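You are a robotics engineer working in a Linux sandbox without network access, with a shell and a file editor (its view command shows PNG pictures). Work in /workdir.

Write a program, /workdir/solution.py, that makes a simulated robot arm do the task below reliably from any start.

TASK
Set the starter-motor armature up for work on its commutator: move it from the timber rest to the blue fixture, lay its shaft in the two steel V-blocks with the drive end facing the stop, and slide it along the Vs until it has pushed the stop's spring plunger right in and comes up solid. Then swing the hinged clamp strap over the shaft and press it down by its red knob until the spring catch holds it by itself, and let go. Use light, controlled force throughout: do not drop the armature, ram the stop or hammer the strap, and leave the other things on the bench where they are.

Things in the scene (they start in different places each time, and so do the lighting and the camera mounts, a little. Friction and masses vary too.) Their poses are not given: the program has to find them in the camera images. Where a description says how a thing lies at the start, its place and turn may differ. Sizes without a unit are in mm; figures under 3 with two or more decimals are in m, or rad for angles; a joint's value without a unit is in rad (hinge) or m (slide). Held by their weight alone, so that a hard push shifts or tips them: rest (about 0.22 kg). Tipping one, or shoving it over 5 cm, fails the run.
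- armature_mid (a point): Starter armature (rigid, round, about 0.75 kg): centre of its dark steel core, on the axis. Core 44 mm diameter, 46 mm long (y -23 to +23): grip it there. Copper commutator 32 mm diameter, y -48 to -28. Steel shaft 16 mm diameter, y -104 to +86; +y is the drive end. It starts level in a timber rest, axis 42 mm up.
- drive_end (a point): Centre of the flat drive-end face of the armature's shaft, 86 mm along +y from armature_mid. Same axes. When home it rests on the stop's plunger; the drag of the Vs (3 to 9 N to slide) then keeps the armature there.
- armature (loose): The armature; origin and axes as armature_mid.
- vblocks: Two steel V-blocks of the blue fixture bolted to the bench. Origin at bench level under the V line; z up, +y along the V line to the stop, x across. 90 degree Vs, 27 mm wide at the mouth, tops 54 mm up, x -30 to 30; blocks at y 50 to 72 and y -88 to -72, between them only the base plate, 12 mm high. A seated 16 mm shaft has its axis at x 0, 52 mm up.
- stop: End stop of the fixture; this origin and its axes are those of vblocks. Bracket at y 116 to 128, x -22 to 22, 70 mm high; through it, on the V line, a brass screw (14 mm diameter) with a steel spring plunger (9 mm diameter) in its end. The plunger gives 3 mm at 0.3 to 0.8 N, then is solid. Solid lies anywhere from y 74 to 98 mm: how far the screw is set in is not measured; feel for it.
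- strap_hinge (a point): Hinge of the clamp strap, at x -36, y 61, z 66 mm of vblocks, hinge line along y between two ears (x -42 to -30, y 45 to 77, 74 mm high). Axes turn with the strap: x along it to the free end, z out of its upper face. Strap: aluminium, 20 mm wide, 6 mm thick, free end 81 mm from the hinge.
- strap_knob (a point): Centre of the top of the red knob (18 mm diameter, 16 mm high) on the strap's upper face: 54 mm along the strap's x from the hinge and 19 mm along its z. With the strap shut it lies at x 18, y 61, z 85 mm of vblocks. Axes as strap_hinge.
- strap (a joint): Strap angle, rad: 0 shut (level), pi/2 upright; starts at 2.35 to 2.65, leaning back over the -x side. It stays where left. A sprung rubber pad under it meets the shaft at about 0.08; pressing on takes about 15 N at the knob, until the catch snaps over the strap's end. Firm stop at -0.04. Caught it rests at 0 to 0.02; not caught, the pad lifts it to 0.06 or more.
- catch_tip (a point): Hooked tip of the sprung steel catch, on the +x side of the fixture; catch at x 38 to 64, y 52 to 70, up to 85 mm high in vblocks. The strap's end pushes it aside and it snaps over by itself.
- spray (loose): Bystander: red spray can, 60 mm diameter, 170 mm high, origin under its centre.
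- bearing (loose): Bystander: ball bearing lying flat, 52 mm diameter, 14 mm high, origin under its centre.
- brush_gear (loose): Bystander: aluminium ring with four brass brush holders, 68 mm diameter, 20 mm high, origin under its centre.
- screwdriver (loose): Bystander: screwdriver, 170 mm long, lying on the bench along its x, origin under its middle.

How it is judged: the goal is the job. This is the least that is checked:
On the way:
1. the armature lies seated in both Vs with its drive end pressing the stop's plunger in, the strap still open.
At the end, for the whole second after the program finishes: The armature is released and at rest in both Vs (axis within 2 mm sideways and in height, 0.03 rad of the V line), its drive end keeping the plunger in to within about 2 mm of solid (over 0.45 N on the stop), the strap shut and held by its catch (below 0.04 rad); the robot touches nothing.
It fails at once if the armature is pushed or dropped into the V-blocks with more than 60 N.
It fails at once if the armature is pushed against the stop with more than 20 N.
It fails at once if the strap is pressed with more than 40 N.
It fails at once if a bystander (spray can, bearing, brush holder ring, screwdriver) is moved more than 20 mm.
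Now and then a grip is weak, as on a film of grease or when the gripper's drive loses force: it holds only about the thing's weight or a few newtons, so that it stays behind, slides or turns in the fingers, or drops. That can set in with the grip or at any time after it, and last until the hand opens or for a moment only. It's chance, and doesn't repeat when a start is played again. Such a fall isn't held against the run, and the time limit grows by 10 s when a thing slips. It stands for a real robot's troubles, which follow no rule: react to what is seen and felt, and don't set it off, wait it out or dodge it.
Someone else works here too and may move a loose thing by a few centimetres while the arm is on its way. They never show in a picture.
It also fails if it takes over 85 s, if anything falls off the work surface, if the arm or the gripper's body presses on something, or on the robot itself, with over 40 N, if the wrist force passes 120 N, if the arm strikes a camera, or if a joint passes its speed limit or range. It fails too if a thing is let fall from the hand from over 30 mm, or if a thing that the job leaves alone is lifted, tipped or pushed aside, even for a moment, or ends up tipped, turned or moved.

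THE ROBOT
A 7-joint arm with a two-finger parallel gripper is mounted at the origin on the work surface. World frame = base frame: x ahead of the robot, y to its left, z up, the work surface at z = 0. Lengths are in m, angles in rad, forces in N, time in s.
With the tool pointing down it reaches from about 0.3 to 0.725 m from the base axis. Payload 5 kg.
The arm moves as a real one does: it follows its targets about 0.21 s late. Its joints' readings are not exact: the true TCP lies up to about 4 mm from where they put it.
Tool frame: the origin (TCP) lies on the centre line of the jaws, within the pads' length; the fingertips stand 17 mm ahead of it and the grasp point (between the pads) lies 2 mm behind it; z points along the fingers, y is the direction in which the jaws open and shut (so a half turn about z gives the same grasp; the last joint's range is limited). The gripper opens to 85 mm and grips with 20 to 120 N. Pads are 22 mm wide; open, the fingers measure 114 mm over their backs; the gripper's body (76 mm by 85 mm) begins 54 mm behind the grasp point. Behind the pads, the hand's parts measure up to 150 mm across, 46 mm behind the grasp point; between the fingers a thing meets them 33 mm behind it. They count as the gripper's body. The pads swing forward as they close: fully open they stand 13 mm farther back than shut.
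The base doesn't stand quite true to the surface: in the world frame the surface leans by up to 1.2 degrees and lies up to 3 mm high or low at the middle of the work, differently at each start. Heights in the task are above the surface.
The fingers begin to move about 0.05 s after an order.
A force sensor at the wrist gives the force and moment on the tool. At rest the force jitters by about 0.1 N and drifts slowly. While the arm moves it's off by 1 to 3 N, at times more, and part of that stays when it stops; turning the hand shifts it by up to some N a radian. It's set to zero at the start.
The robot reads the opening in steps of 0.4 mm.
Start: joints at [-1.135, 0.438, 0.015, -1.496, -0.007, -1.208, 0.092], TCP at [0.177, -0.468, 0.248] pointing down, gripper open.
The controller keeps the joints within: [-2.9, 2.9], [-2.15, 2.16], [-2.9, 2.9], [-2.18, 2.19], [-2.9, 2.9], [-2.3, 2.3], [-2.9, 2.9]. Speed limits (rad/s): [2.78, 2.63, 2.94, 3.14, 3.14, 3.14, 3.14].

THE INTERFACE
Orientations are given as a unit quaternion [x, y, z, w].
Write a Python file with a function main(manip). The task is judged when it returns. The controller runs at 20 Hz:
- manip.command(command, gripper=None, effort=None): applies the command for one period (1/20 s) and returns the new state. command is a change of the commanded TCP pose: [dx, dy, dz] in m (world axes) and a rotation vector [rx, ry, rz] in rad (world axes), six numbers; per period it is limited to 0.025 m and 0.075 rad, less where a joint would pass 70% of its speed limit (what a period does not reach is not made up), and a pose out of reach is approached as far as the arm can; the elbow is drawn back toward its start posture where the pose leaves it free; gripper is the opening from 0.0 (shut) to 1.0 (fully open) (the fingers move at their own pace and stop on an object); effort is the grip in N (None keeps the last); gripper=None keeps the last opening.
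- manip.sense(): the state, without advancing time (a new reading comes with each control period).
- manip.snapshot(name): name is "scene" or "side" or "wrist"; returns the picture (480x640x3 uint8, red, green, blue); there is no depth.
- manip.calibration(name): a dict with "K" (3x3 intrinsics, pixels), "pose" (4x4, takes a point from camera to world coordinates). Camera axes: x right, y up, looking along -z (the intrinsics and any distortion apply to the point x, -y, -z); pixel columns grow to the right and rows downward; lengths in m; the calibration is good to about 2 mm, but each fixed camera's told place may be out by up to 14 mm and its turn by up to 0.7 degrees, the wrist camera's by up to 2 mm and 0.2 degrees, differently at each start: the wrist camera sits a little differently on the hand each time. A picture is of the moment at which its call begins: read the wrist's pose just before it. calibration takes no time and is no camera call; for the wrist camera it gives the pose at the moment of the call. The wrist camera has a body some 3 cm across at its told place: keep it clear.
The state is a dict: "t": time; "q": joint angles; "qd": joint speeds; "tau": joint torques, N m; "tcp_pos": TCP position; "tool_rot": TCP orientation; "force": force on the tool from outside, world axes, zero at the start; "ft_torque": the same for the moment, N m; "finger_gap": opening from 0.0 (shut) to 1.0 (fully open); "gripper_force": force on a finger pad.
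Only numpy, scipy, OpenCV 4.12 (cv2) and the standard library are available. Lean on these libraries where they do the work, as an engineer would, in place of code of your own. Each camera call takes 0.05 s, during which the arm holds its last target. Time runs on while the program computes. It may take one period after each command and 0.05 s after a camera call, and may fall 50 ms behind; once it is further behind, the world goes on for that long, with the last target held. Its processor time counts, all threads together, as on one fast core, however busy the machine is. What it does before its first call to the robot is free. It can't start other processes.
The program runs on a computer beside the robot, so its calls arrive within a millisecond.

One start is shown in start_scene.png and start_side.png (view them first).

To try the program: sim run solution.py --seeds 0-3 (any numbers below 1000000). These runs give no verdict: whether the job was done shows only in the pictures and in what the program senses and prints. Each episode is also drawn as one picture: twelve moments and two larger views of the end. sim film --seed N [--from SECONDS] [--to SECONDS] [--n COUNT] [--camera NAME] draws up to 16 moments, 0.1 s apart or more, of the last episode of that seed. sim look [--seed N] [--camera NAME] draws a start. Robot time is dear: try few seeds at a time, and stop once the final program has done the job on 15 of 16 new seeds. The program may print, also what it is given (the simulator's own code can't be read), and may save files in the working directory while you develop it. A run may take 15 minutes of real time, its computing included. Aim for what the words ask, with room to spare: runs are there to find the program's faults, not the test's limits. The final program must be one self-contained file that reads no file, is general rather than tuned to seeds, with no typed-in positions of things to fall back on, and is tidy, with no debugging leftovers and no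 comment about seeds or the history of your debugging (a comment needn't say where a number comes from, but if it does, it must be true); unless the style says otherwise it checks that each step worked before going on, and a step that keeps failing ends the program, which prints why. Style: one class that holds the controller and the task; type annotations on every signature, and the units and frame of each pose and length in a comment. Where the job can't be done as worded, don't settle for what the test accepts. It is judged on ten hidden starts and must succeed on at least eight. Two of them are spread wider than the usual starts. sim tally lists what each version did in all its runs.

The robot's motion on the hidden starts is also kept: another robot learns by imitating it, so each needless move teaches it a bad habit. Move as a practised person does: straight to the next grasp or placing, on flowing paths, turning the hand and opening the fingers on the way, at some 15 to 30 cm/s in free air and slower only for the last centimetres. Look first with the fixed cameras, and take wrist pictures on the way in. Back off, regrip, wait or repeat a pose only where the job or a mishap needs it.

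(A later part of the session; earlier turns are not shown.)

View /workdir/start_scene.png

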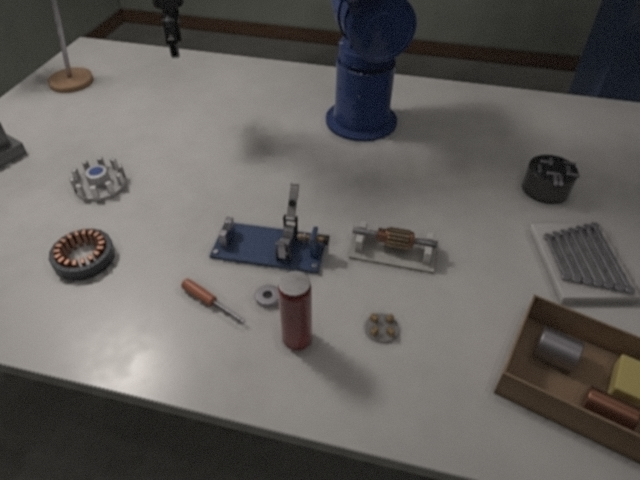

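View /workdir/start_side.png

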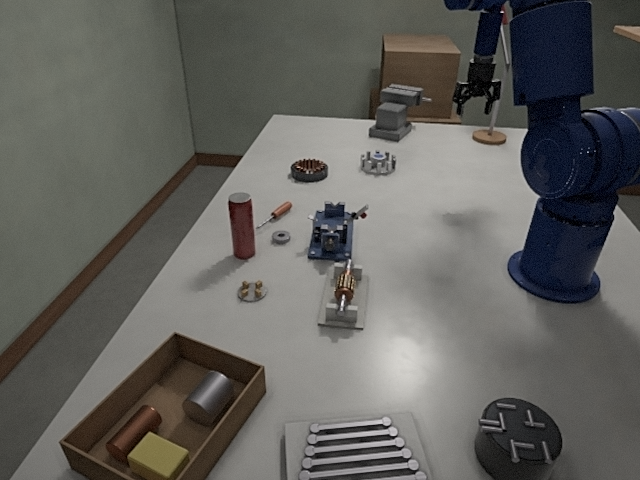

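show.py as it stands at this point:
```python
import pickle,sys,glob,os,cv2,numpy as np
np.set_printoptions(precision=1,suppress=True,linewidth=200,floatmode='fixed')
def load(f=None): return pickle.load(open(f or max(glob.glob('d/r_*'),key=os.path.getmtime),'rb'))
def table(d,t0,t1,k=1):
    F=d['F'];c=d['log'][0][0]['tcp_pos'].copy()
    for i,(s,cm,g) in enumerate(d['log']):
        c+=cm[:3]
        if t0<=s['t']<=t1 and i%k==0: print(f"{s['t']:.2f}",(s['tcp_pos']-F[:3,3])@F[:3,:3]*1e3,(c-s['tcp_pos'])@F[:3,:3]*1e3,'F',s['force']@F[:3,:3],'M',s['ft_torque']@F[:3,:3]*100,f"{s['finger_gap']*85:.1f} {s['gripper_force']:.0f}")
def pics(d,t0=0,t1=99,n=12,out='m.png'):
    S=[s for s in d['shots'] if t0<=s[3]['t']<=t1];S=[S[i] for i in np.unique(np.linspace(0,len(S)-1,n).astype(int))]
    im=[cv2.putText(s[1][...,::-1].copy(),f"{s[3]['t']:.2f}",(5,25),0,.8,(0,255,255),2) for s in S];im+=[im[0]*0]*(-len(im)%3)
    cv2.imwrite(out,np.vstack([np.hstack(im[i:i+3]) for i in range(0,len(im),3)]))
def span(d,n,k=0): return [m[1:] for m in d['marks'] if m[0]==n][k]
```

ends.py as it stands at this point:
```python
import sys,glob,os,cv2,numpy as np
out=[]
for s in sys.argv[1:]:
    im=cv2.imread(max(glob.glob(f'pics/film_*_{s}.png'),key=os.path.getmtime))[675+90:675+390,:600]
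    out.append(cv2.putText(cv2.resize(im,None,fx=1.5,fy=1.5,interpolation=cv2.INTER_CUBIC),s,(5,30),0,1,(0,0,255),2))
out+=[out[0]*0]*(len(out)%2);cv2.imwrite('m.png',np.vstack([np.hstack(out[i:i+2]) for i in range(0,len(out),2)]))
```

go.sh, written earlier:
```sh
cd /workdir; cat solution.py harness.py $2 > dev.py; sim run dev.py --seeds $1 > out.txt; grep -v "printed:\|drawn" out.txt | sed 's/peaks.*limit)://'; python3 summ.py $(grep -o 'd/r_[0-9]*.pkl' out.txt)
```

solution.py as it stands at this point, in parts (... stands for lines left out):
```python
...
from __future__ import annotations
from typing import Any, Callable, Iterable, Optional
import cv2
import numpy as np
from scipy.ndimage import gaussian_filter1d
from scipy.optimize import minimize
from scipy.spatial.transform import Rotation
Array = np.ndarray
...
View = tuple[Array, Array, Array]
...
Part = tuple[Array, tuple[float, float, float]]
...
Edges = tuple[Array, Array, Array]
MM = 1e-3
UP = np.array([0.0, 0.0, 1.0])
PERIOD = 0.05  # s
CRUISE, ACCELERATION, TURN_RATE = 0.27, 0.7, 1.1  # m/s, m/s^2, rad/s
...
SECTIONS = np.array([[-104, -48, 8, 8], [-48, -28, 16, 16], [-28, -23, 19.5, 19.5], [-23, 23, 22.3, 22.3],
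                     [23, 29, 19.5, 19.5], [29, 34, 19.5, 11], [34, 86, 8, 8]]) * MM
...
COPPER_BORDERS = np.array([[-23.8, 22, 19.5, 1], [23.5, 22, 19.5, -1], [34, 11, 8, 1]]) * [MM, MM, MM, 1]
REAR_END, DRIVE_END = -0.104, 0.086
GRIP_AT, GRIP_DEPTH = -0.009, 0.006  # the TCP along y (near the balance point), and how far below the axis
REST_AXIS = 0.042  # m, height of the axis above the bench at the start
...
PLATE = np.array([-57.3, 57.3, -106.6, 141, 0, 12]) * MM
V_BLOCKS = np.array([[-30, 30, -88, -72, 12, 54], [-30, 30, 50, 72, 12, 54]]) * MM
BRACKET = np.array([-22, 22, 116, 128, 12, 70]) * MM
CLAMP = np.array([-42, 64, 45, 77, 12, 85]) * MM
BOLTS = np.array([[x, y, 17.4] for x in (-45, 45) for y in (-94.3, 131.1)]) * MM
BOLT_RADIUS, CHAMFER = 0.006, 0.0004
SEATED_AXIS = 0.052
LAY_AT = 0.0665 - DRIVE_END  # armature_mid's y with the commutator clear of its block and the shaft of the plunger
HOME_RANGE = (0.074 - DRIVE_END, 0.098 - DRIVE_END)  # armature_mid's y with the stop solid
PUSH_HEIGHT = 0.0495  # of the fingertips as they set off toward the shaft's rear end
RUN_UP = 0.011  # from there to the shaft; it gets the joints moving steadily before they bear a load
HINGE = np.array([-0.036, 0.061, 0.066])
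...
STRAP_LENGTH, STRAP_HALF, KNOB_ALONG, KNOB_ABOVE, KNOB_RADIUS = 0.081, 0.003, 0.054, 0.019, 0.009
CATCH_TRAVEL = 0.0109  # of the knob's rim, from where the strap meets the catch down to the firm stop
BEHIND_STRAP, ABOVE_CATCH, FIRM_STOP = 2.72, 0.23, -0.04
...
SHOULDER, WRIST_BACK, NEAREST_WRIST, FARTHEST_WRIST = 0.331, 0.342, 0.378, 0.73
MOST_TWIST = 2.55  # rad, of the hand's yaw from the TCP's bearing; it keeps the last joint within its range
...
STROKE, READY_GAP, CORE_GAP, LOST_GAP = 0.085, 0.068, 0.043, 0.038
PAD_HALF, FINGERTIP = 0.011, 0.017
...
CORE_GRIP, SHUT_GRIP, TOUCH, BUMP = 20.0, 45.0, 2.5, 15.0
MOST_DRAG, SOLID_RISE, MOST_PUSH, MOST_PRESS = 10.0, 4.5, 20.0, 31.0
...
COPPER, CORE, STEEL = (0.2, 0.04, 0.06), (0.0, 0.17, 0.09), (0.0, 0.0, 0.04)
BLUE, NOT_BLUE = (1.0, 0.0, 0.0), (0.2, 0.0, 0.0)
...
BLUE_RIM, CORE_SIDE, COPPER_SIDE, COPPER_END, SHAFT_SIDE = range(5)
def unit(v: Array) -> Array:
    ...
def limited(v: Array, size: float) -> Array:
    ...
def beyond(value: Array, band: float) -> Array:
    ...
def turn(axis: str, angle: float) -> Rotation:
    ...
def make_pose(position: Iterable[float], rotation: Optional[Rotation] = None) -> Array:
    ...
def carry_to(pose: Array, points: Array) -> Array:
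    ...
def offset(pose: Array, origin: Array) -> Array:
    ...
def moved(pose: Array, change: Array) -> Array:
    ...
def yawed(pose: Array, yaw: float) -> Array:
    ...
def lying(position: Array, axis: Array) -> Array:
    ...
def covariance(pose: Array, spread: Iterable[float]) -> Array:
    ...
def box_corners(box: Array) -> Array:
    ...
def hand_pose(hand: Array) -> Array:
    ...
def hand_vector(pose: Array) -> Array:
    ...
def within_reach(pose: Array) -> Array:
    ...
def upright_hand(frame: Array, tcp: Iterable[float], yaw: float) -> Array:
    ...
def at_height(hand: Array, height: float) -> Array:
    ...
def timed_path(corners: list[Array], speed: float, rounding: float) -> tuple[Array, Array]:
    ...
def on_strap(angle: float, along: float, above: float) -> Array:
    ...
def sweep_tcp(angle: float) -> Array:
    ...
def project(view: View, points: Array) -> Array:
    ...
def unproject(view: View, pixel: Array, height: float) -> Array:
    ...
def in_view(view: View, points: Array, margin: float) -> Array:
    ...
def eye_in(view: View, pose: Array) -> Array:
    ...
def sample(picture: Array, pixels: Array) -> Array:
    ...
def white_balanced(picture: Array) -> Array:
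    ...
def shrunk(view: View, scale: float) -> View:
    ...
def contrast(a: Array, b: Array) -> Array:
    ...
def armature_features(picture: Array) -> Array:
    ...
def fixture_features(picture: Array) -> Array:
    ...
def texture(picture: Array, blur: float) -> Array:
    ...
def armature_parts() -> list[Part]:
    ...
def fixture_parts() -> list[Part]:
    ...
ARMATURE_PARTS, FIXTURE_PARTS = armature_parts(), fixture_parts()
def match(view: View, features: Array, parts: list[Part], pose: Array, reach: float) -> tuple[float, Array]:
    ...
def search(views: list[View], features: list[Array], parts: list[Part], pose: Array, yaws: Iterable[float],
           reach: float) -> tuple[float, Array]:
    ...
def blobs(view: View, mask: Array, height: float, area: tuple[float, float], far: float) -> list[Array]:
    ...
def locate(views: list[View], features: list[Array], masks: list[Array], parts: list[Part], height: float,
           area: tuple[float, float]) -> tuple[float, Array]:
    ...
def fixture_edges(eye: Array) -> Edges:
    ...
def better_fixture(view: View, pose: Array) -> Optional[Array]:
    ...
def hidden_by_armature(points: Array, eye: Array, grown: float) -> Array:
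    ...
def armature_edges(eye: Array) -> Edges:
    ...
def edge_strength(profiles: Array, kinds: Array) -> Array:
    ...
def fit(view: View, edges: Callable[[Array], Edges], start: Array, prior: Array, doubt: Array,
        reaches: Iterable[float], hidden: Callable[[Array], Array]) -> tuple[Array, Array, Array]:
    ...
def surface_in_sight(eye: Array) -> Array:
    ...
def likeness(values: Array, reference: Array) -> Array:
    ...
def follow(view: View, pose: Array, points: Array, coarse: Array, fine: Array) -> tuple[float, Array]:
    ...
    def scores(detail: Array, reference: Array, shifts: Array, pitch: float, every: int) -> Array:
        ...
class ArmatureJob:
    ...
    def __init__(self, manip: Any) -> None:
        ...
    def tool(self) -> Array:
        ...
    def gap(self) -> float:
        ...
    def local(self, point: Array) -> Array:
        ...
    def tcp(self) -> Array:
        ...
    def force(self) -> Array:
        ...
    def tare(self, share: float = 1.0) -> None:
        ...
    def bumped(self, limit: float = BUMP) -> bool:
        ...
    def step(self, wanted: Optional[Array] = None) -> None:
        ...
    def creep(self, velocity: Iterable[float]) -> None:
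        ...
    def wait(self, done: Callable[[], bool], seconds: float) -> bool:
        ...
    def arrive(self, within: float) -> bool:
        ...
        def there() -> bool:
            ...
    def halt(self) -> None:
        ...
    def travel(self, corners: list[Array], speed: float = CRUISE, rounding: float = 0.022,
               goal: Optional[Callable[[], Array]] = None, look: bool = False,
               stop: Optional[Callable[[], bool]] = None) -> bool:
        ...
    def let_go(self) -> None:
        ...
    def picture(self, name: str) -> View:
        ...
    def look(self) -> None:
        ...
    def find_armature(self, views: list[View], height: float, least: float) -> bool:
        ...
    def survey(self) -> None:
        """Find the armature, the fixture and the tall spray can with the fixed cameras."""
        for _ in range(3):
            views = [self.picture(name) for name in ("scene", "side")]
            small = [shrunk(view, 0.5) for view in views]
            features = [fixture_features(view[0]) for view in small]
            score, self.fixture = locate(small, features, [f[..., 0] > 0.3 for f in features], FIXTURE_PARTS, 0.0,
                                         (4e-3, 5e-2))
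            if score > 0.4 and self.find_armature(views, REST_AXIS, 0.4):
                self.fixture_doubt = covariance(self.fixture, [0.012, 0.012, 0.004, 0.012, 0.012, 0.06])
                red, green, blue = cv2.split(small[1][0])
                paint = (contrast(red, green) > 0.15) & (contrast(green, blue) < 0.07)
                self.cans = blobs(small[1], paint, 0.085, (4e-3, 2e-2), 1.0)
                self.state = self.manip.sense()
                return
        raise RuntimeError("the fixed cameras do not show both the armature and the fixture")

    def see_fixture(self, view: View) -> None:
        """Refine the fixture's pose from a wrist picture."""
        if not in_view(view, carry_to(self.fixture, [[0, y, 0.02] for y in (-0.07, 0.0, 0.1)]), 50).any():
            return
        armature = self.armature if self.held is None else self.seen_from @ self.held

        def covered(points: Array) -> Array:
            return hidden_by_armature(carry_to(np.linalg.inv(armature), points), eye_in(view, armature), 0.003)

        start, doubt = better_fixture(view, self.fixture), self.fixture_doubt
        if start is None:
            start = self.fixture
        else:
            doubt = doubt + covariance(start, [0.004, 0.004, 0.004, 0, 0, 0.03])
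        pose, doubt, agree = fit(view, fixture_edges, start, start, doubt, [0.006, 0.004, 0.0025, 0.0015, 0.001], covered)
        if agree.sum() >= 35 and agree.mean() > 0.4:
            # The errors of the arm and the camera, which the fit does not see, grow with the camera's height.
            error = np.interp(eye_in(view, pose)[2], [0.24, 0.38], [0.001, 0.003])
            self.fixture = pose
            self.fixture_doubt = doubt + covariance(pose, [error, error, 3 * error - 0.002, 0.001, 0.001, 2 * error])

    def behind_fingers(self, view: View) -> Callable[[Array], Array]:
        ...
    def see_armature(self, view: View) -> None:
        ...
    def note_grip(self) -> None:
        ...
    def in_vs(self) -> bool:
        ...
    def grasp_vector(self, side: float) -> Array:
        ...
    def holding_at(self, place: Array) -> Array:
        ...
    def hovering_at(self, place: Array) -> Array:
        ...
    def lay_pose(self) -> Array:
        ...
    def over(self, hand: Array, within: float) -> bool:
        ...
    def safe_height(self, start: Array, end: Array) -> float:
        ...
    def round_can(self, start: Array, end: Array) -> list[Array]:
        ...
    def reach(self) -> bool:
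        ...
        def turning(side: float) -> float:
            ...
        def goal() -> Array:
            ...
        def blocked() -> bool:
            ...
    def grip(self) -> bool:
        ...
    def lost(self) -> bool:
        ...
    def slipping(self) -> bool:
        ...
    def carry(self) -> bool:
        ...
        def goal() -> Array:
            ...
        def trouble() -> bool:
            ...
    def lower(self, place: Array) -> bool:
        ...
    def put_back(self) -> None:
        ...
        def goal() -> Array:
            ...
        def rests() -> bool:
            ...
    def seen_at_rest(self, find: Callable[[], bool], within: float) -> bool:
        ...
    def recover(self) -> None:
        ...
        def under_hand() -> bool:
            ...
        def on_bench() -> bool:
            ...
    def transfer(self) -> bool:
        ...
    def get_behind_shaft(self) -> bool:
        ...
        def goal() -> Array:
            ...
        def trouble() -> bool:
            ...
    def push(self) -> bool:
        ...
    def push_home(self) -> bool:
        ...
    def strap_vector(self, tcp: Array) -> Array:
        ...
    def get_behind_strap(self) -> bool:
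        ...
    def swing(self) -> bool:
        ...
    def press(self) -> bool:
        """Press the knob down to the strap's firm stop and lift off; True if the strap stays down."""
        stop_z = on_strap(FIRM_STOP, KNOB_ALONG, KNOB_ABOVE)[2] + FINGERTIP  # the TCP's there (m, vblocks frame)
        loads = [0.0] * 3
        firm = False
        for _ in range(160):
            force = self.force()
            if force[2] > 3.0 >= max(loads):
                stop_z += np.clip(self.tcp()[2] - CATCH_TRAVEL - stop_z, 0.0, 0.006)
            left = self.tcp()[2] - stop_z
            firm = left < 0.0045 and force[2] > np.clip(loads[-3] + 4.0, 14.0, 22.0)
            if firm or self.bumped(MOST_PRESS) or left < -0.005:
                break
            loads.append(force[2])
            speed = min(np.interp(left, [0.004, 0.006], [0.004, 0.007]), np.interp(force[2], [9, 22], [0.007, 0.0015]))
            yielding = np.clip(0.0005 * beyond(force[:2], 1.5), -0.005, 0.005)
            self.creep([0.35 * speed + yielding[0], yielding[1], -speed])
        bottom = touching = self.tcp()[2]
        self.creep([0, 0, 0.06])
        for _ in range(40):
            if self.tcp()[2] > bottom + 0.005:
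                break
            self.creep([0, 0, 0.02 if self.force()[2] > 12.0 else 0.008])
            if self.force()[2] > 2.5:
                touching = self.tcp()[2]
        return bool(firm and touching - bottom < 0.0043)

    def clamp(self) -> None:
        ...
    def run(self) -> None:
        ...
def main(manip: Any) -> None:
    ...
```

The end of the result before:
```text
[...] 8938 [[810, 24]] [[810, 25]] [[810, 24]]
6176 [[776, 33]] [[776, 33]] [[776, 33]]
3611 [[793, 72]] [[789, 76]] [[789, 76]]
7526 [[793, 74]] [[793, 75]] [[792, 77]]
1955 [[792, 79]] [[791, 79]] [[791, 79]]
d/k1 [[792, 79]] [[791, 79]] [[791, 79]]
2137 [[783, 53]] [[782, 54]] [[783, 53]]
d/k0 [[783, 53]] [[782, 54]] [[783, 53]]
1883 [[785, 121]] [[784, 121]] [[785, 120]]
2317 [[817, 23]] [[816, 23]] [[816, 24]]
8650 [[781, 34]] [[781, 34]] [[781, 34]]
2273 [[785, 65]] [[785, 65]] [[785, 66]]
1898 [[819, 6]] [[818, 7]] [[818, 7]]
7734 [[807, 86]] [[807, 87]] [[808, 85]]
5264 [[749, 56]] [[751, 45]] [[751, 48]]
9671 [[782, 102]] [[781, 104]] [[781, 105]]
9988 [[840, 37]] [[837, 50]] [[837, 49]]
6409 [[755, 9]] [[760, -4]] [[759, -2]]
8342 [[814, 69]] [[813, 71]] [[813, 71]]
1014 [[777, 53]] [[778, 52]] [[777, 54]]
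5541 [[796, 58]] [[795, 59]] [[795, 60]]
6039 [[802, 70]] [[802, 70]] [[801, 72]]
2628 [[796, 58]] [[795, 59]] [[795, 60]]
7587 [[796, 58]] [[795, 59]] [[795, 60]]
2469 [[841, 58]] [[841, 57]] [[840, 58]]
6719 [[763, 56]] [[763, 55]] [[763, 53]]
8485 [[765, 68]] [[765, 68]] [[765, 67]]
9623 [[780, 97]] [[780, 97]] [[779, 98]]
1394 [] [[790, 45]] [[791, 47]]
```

```bash
cd /workdir && sed -i 's/paint = (contrast(red, green) > 0.15)/paint = (contrast(red, green) > 0.1)/' solution.py && cat > q7.py <<'E'
from show import *
import solution as S
from scipy.spatial.transform import Rotation as R
n=0
for f in sorted(glob.glob('d/r_*'),key=os.path.getmtime)[2:-1]:
    d=load(f);F=d['F']
    if not any(m[0]=='press' for m in d['marks']):continue
    class M:
        def sense(s):return d['log'][0][0]
    j=S.ArmatureJob(M());j.fixture=d['shots'][2][6];j.fixture_doubt=S.covariance(j.fixture,[0.012,0.012,0.004,0.012,0.012,0.06]);t0=span(d,'lower',-1)[0];w=np.zeros(4)
    for nm,im,c,st,held,arm,fx in d['shots'][:-1]:
        if nm!='wrist':continue
        v=(S.white_balanced(im),np.array(c['K']),np.array(c['pose']));j.held,j.armature,j.seen_from=held,arm,S.make_pose(st['tcp_pos'],R.from_quat(st['tool_rot']))
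        b=S.better_fixture(v,j.fixture);old=j.fixture;j.see_fixture(v)
        if st['t']>t0:
            n+=1;e=S.offset(np.linalg.inv(F)@j.fixture,np.eye(4))[[0,1,2,5]]*1e3;w=np.maximum(w,abs(e))
            if b is not None:print('   jump',st['t'],S.offset(b,old)*1e3,j.fixture is not old,e)
    print(f[-8:-4],w,e)
print(n)
E
python3 q7.py; awk 'length>120{print FNR}' solution.py
```

```text
1883 [4.0 2.1 0.4 3.6] [-0.0 -0.0  0.1  0.0]
2317 [1.9 2.1 0.2 0.7] [-0.0 -0.1 -0.0 -0.3]
8650 [0.5 2.2 0.5 0.7] [-0.0 -0.0  0.1  0.0]
2273 [1.9 1.8 0.4 0.5] [-0.0 -0.1  0.1 -0.1]
   jump 11.6333 [  5.9  -0.9  -0.1   0.0   0.0 -40.0] False [ 1.4  1.2 -0.1  0.4]
1898 [1.9 1.3 0.7 0.5] [-0.0 -0.0  0.1 -0.1]
7734 [1.7 0.8 0.3 0.4] [-0.0 -0.0 -0.1 -0.1]
5264 [3.7 1.3 0.8 0.8] [-0.0 -0.0  0.1 -0.1]
9671 [1.7 1.5 0.4 3.4] [-0.0 -0.0 -0.0  0.0]
9988 [4.3 1.9 1.0 0.5] [-0.0 -0.0 -0.2 -0.1]
6409 [3.2 0.8 0.9 2.4] [-0.0 -0.0  0.1 -0.1]
8342 [1.3 2.0 0.4 0.6] [-0.0 -0.0 -0.0 -0.0]
1014 [1.2 3.2 0.3 0.4] [-0.0 -0.1  0.1 -0.1]
5541 [1.6 2.5 0.5 0.9] [-0.0 -0.0 -0.0 -0.0]
6039 [1.4 3.4 2.1 2.8] [ 0.1 -0.3 -0.6 -1.8]
2628 [1.6 2.4 0.4 0.5] [ 0.0  0.0 -0.0 -0.0]
7587 [1.8 2.6 0.9 0.8] [-0.0 -0.0 -0.0 -0.0]
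2469 [3.2 3.0 0.3 1.6] [-0.0  0.0  0.0 -0.0]
6719 [1.4 1.3 0.3 0.6] [-0.0  0.0  0.1  0.1]
8485 [2.7 1.2 1.5 4.3] [0.0 0.0 0.1 0.1]
282
747
```

```bash
cd /workdir && python3 - <<'E'
s=open('solution.py').read()
def rep(a,b):
    global s
    assert s.count(a)==1,a
    s=s.replace(a,b)
rep("start, start, doubt, [0.006, 0.004, 0.0025, 0.0015, 0.001], covered)","start, start, doubt, np.geomspace(0.006, 0.001, 5), covered)")
rep("[0.012, 0.012, 0.004, 0.012, 0.012, 0.06]","[0.012, 0.012, 0.006, 0.012, 0.012, 0.06]")
open('solution.py','w').write(s)
E
sed -i 's/0.012,0.012,0.004/0.012,0.012,0.006/' q5.py; awk 'length>120{print FNR}' solution.py; OMP_NUM_THREADS=1 python3 q5.py solution 6 | tail -3; sim run solution.py --seeds 201,300-306 | grep -v "printed:\|drawn" | sed 's/peaks.*limit)://'; python3 ends.py 201 300 301 302 303 304 305 306
```

View /workdir/m.png

```text
8485 survey [ 2.0 17.1  5.5] own [ 1.5  0.6 -1.7  3.0  1.5  2.1] worst [1.5 0.7 1.9 4.7 1.5 2.4]
1394 survey [  4.2  16.1 -20.2] own [-0.0  1.8 -0.1  0.0  1.5  2.2] worst [0.0 1.8 0.2 0.1 1.5 2.2]
0 of 120 time [ 0.0 17.3 28.8]
seed 201: ran (24.89 s, 0.29 s of it while the program computed)
   {'wrist_N': 20.01, 'joint_speed': 0.33}
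    The armature is home and clamped.
seed 300: ran (25.67 s, 0.33 s of it while the program computed)
   {'wrist_N': 23.73, 'joint_speed': 0.31}
    The armature is home and clamped.
seed 301: ran (24.72 s, 0.27 s of it while the program computed)
   {'wrist_N': 26.51, 'joint_speed': 0.36}
    The armature is home and clamped.
seed 302: ran (22.6 s, 0.3 s of it while the program computed)
   {'wrist_N': 19.95, 'joint_speed': 0.26}
    The armature is home and clamped.
seed 303: ran (25.1 s, 0.2 s of it while the program computed)
   {'wrist_N': 17.96, 'joint_speed': 0.36}
    The armature is home and clamped.
seed 304: ran (25.68 s, 0.23 s of it while the program computed)
   {'wrist_N': 31.25, 'joint_speed': 0.35}
    The armature is home and clamped.
seed 305: ran (29.44 s, 0.64 s of it while the program computed)
   {'wrist_N': 18.38, 'joint_speed': 0.3}
    The armature slipped.
    The armature slipped.
    The armature is home and clamped.
seed 306: ran (22.6 s, 0.3 s of it while the program computed)
   {'wrist_N': 30.59, 'joint_speed': 0.39}
    The armature is home and clamped.
8 run
```

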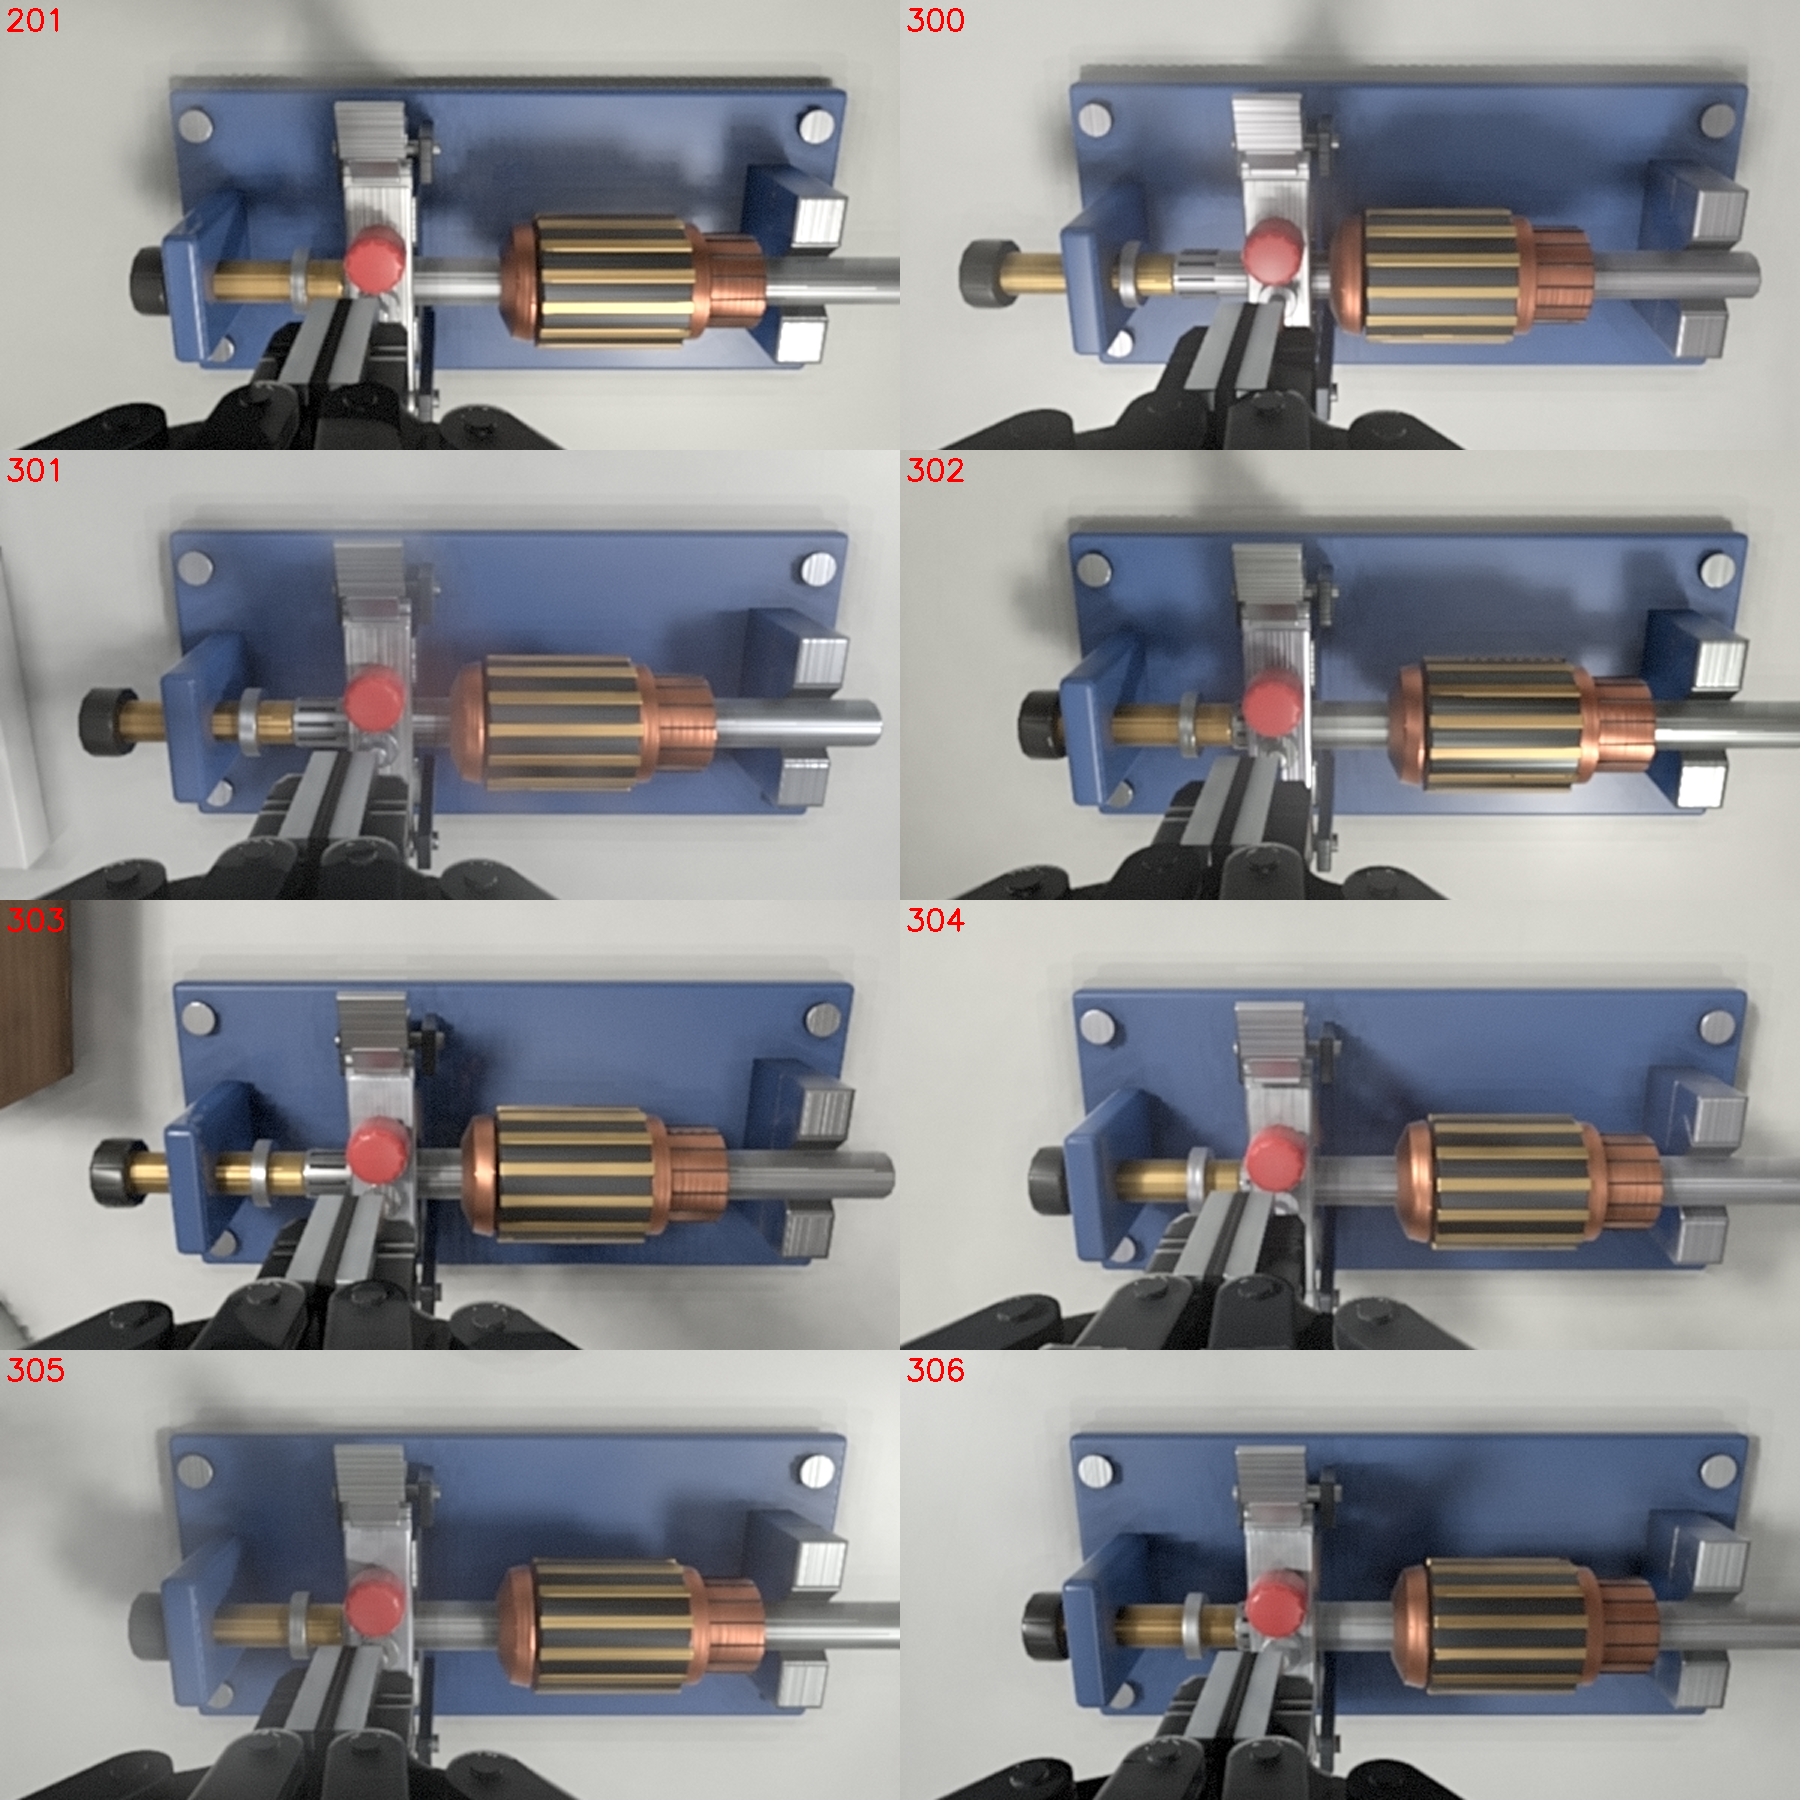

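```bash
cd /workdir && sim film --seed 305 --from 4 --to 12 --n 16 --camera wrist; cp pics/$(ls -t pics | head -1) f305.png; bash go.sh 304,306; python3 -c "
from show import *
for f in sorted(glob.glob('d/r_*'),key=os.path.getmtime)[-2:]:
    d=load(f);L=[s for s,_,_ in d['log']];t=max(L,key=lambda s:np.linalg.norm(s['force']))['t'];table(d,t-.6,t+.3);print()"
```

View /workdir/f305.png

```text
picture: /workdir/pics/part_4_305.png
seed 304: ran (25.83 s, 0.23 s of it while the program computed)
   {'wrist_N': 31.42, 'joint_speed': 0.35}
    The armature is home and clamped.
    survey@0.0(0N) reach@0.3(2N) grip@4.3(10N) carry@4.7(9N) lower@7.6(7N) get_behind_shaft@8.5(3N) push_home@10.2(11N) get_behind_strap@13.1(3N) swing@15.7(3N) press@17.6=FAIL(31N) press@19.9(19N)
    d/r_6359109625.pkl
seed 306: ran (25.2 s, 0.25 s of it while the program computed)
   {'wrist_N': 31.82, 'joint_speed': 0.39}
    The armature is home and clamped.
    survey@0.0(0N) reach@0.3(2N) grip@3.2(15N) carry@3.6(22N) lower@6.2(7N) get_behind_shaft@7.5(2N) push_home@9.1(11N) get_behind_strap@11.9(2N) swing@14.5(5N) press@16.4=FAIL(32N) press@18.9(28N)
    d/r_6358236152.pkl
2 run
d/r_6359109625.pkl fix [ 479.0 -240.8] cans [array([794.3,  -1.9,  85.0])]
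  lay [ -4.0 -29.7  50.4] W [-0.3  0.1 -7.1] COM -0.09810482892512475
   [' [  0.1 -18.8  52.6 -17.2  -9.3   0.9]', ' [  0.1 -18.5  51.5 -17.2  -9.1   3.4]']
  push y [ 0.1  0.0 -0.3 -0.2 -0.1 -0.1 -0.0  3.5  3.8  4.1  4.1  4.1  4.3  8.4  8.9]
  push z [-0.3  0.3 -0.1 -0.5 -0.1 -0.2 -0.2 -2.8 -2.9 -3.0 -2.9 -3.1 -3.2 -2.8 -3.0]
  tcp z [70.9 67.1 67.6 68.9 69.3 69.4 69.6 70.2] end [   1.5 -125.7   70.9] tail [ 6.8  7.5  8.4  9.2 11.0  8.9  8.9  5.7  0.3]
  press bottom [ 20.2  61.4 102.4] Fz [ 0  0  0  0  0  0  0  0  0  0  0  0  0  5 15  9  7  9  8  9  8  7  5  8  9  9 10 10 16 17 12  6  6  6  6  5  5  0  0] lift 2.6163933651787232
d/r_6358236152.pkl fix [545.8 117.8] cans [array([765.1,  56.4,  85.0])]
  lay [  1.5 -25.6  48.4] W [ 0.0 -0.3 -7.2] COM 4.038168436106747
   [' [  0.4 -19.7  51.9  -8.7  -5.8  -1.8]', ' [  0.2 -19.5  51.5  -8.9  -7.8  -1.8]', ' [  1.3 -19.3  52.0  -9.2  -9.8 -17.5]']
  push y [ 0.5  0.3  0.2  0.5  0.4  0.2  5.9  7.5  8.9  9.4 10.3  6.2  4.6  4.7 -0.1]
  push z [ 0.1  0.1 -0.0  0.3  0.1  0.1 -1.3  0.1  1.5  2.2  2.8 -1.4 -2.7 -3.2 -0.3]
  tcp z [71.5 67.7 67.6 67.5 67.4 67.4 68.1 69.5] end [   1.6 -124.3   69.5] tail [ 4.6  8.9 10.5  6.9  4.7  5.1  5.1  1.9 -0.1]
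  press bottom [ 22.0  60.5 102.8] Fz [ 0  0  0  0  0  0  0  0  0  0  0  0  0  0  6 14 22 24  8  4  6  6  7  8  7  7  6  9 10 12 13 12 20 22 18  9  6  6  6  5  5  4 -1] lift 2.6368244487632495
17.45 [ 13.8  59.6 112.4] [ 1.5  1.2 -2.8] F [-0.5 -1.3 12.9] M [-24.3  -9.4   2.2] -0.0 6
17.50 [ 13.9  59.6 112.2] [ 1.5  1.2 -2.8] F [-0.5 -1.0 14.4] M [-17.3 -12.1  -0.2] -0.0 7
17.55 [ 14.0  59.6 112.0] [ 1.5  1.2 -2.9] F [-0.6 -0.9 15.8] M [-13.0 -13.2  -0.1] -0.0 8
17.60 [ 14.1  59.5 111.8] [ 1.5  1.3 -2.9] F [-0.5 -0.7 17.3] M [ -9.2 -12.1   1.0] -0.0 9
17.65 [ 14.2  59.5 111.6] [ 1.5  1.3 -2.9] F [-0.9 -0.4 18.9] M [-4.2 -7.3  1.1] -0.0 9
17.70 [ 14.2  59.5 111.5] [ 1.5  1.3 -2.9] F [-2.3 -0.4 22.7] M [-0.5 18.1  1.5] -0.0 11
17.75 [ 14.3  59.5 111.4] [ 1.4  1.3 -2.8] F [-2.6 -0.4 23.2] M [ 0.3 23.5  1.5] -0.0 12
17.80 [ 14.3  59.5 111.3] [ 1.4  1.3 -2.8] F [-3.3 -0.2 25.7] M [ 4.8 38.2  1.7] -0.0 13
17.85 [ 14.4  59.5 111.2] [ 1.3  1.3 -2.8] F [-4.5  0.1 27.8] M [ 6.1 57.8  1.4] -0.0 14
17.90 [ 14.4  59.5 111.2] [ 1.2  1.3 -2.9] F [-5.2  0.2 29.2] M [ 7.6 69.3  0.9] -0.0 15
17.95 [ 14.5  59.5 111.1] [ 1.1  1.3 -2.9] F [-6.2 -0.4 27.0] M [-2.4 89.4 -0.1] -0.0 14
18.00 [ 14.5  59.5 111.0] [ 1.0  1.3 -2.8] F [-6.2 -0.1 30.2] M [ 3.8 86.4  0.8] -0.0 15
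18.05 [ 14.5  59.5 111.0] [ 0.9  1.3 -2.8] F [-6.5  0.2 31.5] M [ 9.7 93.5  2.1] -0.0 16
18.10 [ 14.5  59.5 110.9] [0.9 1.3 0.2] F [-6.4  0.1 31.2] M [ 6.5 91.3  0.5] -0.0 16
18.15 [ 14.5  59.5 111.0] [0.9 1.3 1.1] F [-6.2 -0.4 26.7] M [-5.0 91.2  0.2] -0.0 14
18.20 [ 14.5  59.6 111.1] [0.9 1.2 2.0] F [-7.2 -1.5 22.3] M [-25.4 113.6  -1.3] -0.0 12
18.25 [ 14.6  59.6 111.2] [0.9 1.2 2.9] F [-8.5 -2.2 18.2] M [-41.0 141.6   1.6] -0.0 10
18.30 [ 14.6  59.6 111.3] [0.8 1.2 3.8] F [-10.1  -3.1  14.5] M [-55.3 175.3  -2.1] -0.0 8
18.35 [ 14.7  59.7 111.4] [0.8 1.1 4.7] F [-11.4  -3.7  10.8] M [-66.8 193.8   0.5] -0.0 6

18.53 [ 13.4  60.8 112.4] [ 1.6  0.3 -2.2] F [-3.6  2.3  9.8] M [47.0 74.6  1.3] -0.0 5
18.58 [ 13.5  60.8 112.1] [ 1.5  0.3 -2.2] F [-4.1  2.6 11.2] M [49.2 81.3  2.0] -0.0 6
18.63 [ 13.6  60.8 111.9] [ 1.5  0.3 -2.3] F [-4.4  2.9 13.0] M [52.4 86.0  2.0] -0.0 7
18.68 [ 13.7  60.8 111.6] [ 1.4  0.4 -2.3] F [-4.4  3.1 14.9] M [58.1 89.5 -0.6] -0.0 7
18.73 [ 13.8  60.8 111.4] [ 1.3  0.4 -2.3] F [-4.8  3.2 16.6] M [63.7 91.4 -0.3] -0.0 8
18.78 [ 13.8  60.8 111.2] [ 1.2  0.5 -2.2] F [-5.5  3.7 21.0] M [ 72.4 102.9  -0.2] -0.0 10
18.83 [ 13.9  60.8 111.1] [ 1.0  0.6 -2.2] F [-6.3  4.3 24.9] M [ 84.9 116.5   1.4] -0.0 12
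18.88 [ 13.9  60.8 110.9] [ 0.9  0.7 -2.2] F [-6.6  4.2 24.0] M [ 84.3 122.1   2.1] -0.0 12
18.93 [ 13.9  60.8 110.8] [ 0.8  0.7 -2.2] F [-6.5  4.5 26.9] M [ 88.3 122.4   0.8] -0.0 13
18.98 [ 13.9  60.8 110.8] [ 0.6  0.8 -2.2] F [-6.6  4.7 28.7] M [ 89.4 122.5   0.9] -0.0 14
19.03 [ 14.0  60.8 110.8] [ 0.5  0.9 -2.2] F [-6.8  4.5 29.5] M [ 86.6 124.7   1.3] -0.0 15
19.08 [ 13.9  60.8 110.7] [ 0.4  1.0 -2.3] F [-6.6  4.4 30.2] M [ 84.9 123.0  -0.3] -0.0 15
19.13 [ 13.9  60.8 110.7] [0.4 1.0 0.7] F [-6.2  4.1 30.5] M [ 80.1 114.2   3.1] -0.0 15
19.18 [ 14.0  60.9 110.7] [0.4 0.9 1.7] F [-3.4  1.7 16.9] M [35.1 65.6  0.7] -0.0 9
19.23 [ 14.0  60.9 110.8] [0.4 0.8 2.6] F [-3.3  0.5 11.9] M [10.3 62.6 -0.7] -0.0 6
19.28 [ 14.1  60.9 110.9] [0.3 0.8 2.9] F [-4.7  0.2  7.3] M [ 5.2 94.9 -0.3] -0.0 4
19.33 [ 14.2  60.9 111.1] [0.1 0.8 3.1] F [-2.6  0.2  3.7] M [ 3.4 58.0 -1.3] -0.0 2
19.38 [ 14.6  60.9 111.4] [-0.3  0.8  3.3] F [-0.5 -0.0  0.7] M [-0.9 12.3 -0.3] -0.0 0
19.43 [ 15.2  61.0 111.7] [-0.9  0.8  3.4] F [ 0.4  0.0 -0.1] M [-0.9 -0.4 -1.5] 0.0 0
```

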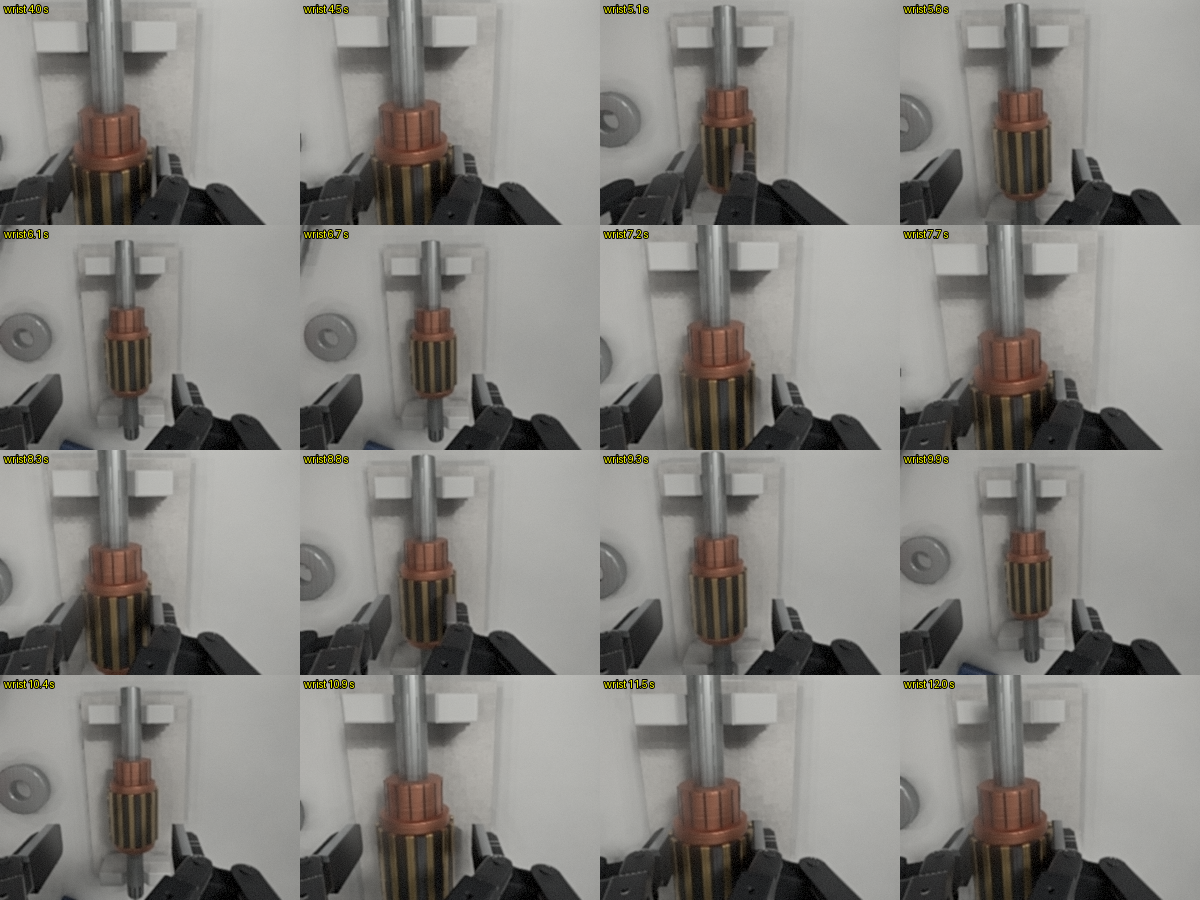

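```bash
cd /workdir && python3 - <<'E'
s=open('solution.py').read()
def rep(a,b):
    global s
    assert s.count(a)==1,a
    s=s.replace(a,b)
rep("""            speed = min(np.interp(left, [0.004, 0.006], [0.004, 0.007]), np.interp(force[2], [9, 22], [0.007, 0.0015]))
""","""            speed = min(np.interp(left, [0.004, 0.006], [0.004, 0.007]),
                        np.interp(force[2], [9, 19, 26], [0.007, 0.0015, 0.0002]))  # a stiff catch gives way slowly
""")
rep("""        firm = False
        for _ in range(160):""","""        firm = False
        for _ in range(200):""")
open('solution.py','w').write(s)
E
bash go.sh 305,306; python3 -c "
from show import *
for f in sorted(glob.glob('d/r_*'),key=os.path.getmtime)[-2:]:
    d=load(f);print([x for x in d['tr'] if 'follow' in x])"
```

```text
seed 305: ran (25.83 s, 0.43 s of it while the program computed)
   {'wrist_N': 19.03, 'joint_speed': 0.3}
    The armature slipped.
    The armature is home and clamped.
    survey@0.0(0N) reach@0.3(3N) grip@3.8(10N) carry@4.2=FAIL(8N) recover@4.9(1N) reach@6.2(2N) grip@7.4(10N) carry@7.8(10N) lower@10.0(9N) get_behind_shaft@11.2(2N) push_home@12.9(13N) get_behind_strap@15.6(2N) swing@18.1(4N) press@20.1(20N)
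    d/r_6436540854.pkl
seed 306: ran (25.78 s, 0.28 s of it while the program computed)
   {'wrist_N': 29.6, 'joint_speed': 0.39}
    The armature is home and clamped.
    survey@0.0(0N) reach@0.3(3N) grip@3.2(15N) carry@3.6(28N) lower@6.2(7N) get_behind_shaft@7.4(3N) push_home@9.0(15N) get_behind_strap@12.0(2N) swing@14.5(4N) press@16.5(30N)
    d/r_6420232533.pkl
2 run
d/r_6436540854.pkl fix [573.5 151.3] cans [array([793.5,   5.4,  85.0])]
  lay [  0.3 -28.4  49.0] W [ 0.2 -0.1 -8.2] COM 4.068950888522113
   [' [  0.8 -19.4  52.0 -11.6  -7.8 -11.0]']
  push y [-0.4 -0.0 -0.0  0.1 -0.1  0.2  3.5  6.4  6.6  7.1  8.8  5.1  9.1  6.7]
  push z [ 0.5  0.2  0.0  0.4  0.0 -0.2  0.1  0.4  0.8  1.6  4.1 -2.0 -3.5 -3.6]
  tcp z [72.5 68.0 67.7 67.5 67.5 67.4 68.6] end [   1.4 -125.5   69.1] tail [ 4.5  4.5  4.3  9.1 12.4  9.8  9.8  6.7 -0.0]
  press bottom [ 18.0  59.4 103.0] Fz [ 0  0  0  0  1  0  1  5  7  8 10 12 10  5  9  9  9  9  8  6  9  9 10 11 11 11 11 17 17 10  7  6  6  5  5  0  0] lift 2.7823083527194825
d/r_6420232533.pkl fix [545.8 117.8] cans [array([765.1,  56.4,  85.0])]
  lay [  1.4 -25.3  48.7] W [ 0.2 -0.3 -7.2] COM 4.228258996785794
   [' [  0.4 -19.6  52.1  -8.4  -5.7  -2.4]', ' [  0.2 -19.4  51.5  -9.6  -8.4  -1.9]', ' [  1.3 -19.4  52.2 -10.3  -9.9 -17.9]', ' [  2.1 -19.1  51.9 -11.3 -10.4 -21.2]']
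  push y [-0.2  0.4  0.1  0.1  0.6  0.4  6.1  7.2  8.4  9.3 10.0 10.6 11.7 14.5  5.4]
  push z [-0.3  0.1 -0.0  0.1  0.2  0.1 -1.2 -0.1  1.0  2.2  2.6  3.0  3.9 -2.9 -3.1]
  tcp z [73.7 68.2 67.9 67.8 67.7 67.7 67.7 68.3] end [   0.7 -124.0   68.2] tail [ 6.6  7.1 14.5 15.0  5.4  5.2  5.4  2.3 -0.4]
  press bottom [ 17.8  59.6 102.9] Fz [ 0  0  0  0  0  0  0  7  9 11 14 17 20 26 27 27 25 26 26 26 26 26 26 26 26 27 27 27 27 27 28 28 28 28 28 28 29 29 29 29 29 27 27 27 27 28 20  9 10 10 11 11 11  9  8  8  9 10 11 11 12 12 20 21 16  7
  7  6  6  5  5 -1  0] lift 2.602535965316349
['3.88 follow 0.99 [ 0.0  0.0  0.0  0.0 -0.0  0.0]', '4.18 follow 0.98 [ 0.0 -0.0  0.0  0.0 -0.0  0.0]', '4.48 follow 0.97 [ 0.0 -0.0  0.0 -0.0  0.0  0.0]', '4.78 follow 0.95 [0.0 0.0 0.0 0.0 0.0 0.0]', '5.08 follow 0.91 [ 0.0  0.0  0.0  0.0 -0.0  0.0]', '5.38 follow 0.85 [ 0.0  0.0  0.0 -0.0 -0.0  0.0]', '5.68 follow 0.84 [ 0.0  0.0 -0.0  0.0 -0.0  0.0]', '5.98 follow 0.84 [ 0.0  0.0  0.0 -0.0 -0.0  0.0]']
['4.44 follow 0.87 [0.0 0.0 0.0 0.0 0.0 0.0]', '4.74 follow 0.78 [ -0.0  -0.6 -40.8 -61.8  -0.0   0.0]', '8.03 follow 0.99 [ 0.0 -0.0 -0.0 -0.0  0.0 -0.0]', '8.33 follow 0.98 [ 0.0 -0.0  0.0  0.0 -0.0 -0.0]', '8.63 follow 0.96 [ 0.0 -0.0  0.0 -0.0 -0.0 -0.0]', '8.93 follow 0.96 [ 0.0 -0.0 -0.0 -0.0 -0.0 -0.0]', '9.23 follow 0.94 [ 0.0 -0.0  0.0 -0.0 -0.0 -0.0]', '9.53 follow 0.93 [ 0.0 -0.0  0.0 -0.0 -0.0 -0.0]', '9.83 follow 0.91 [ 0.0 -0.0  0.0 -0.0 -0.0 -0.0]']
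```

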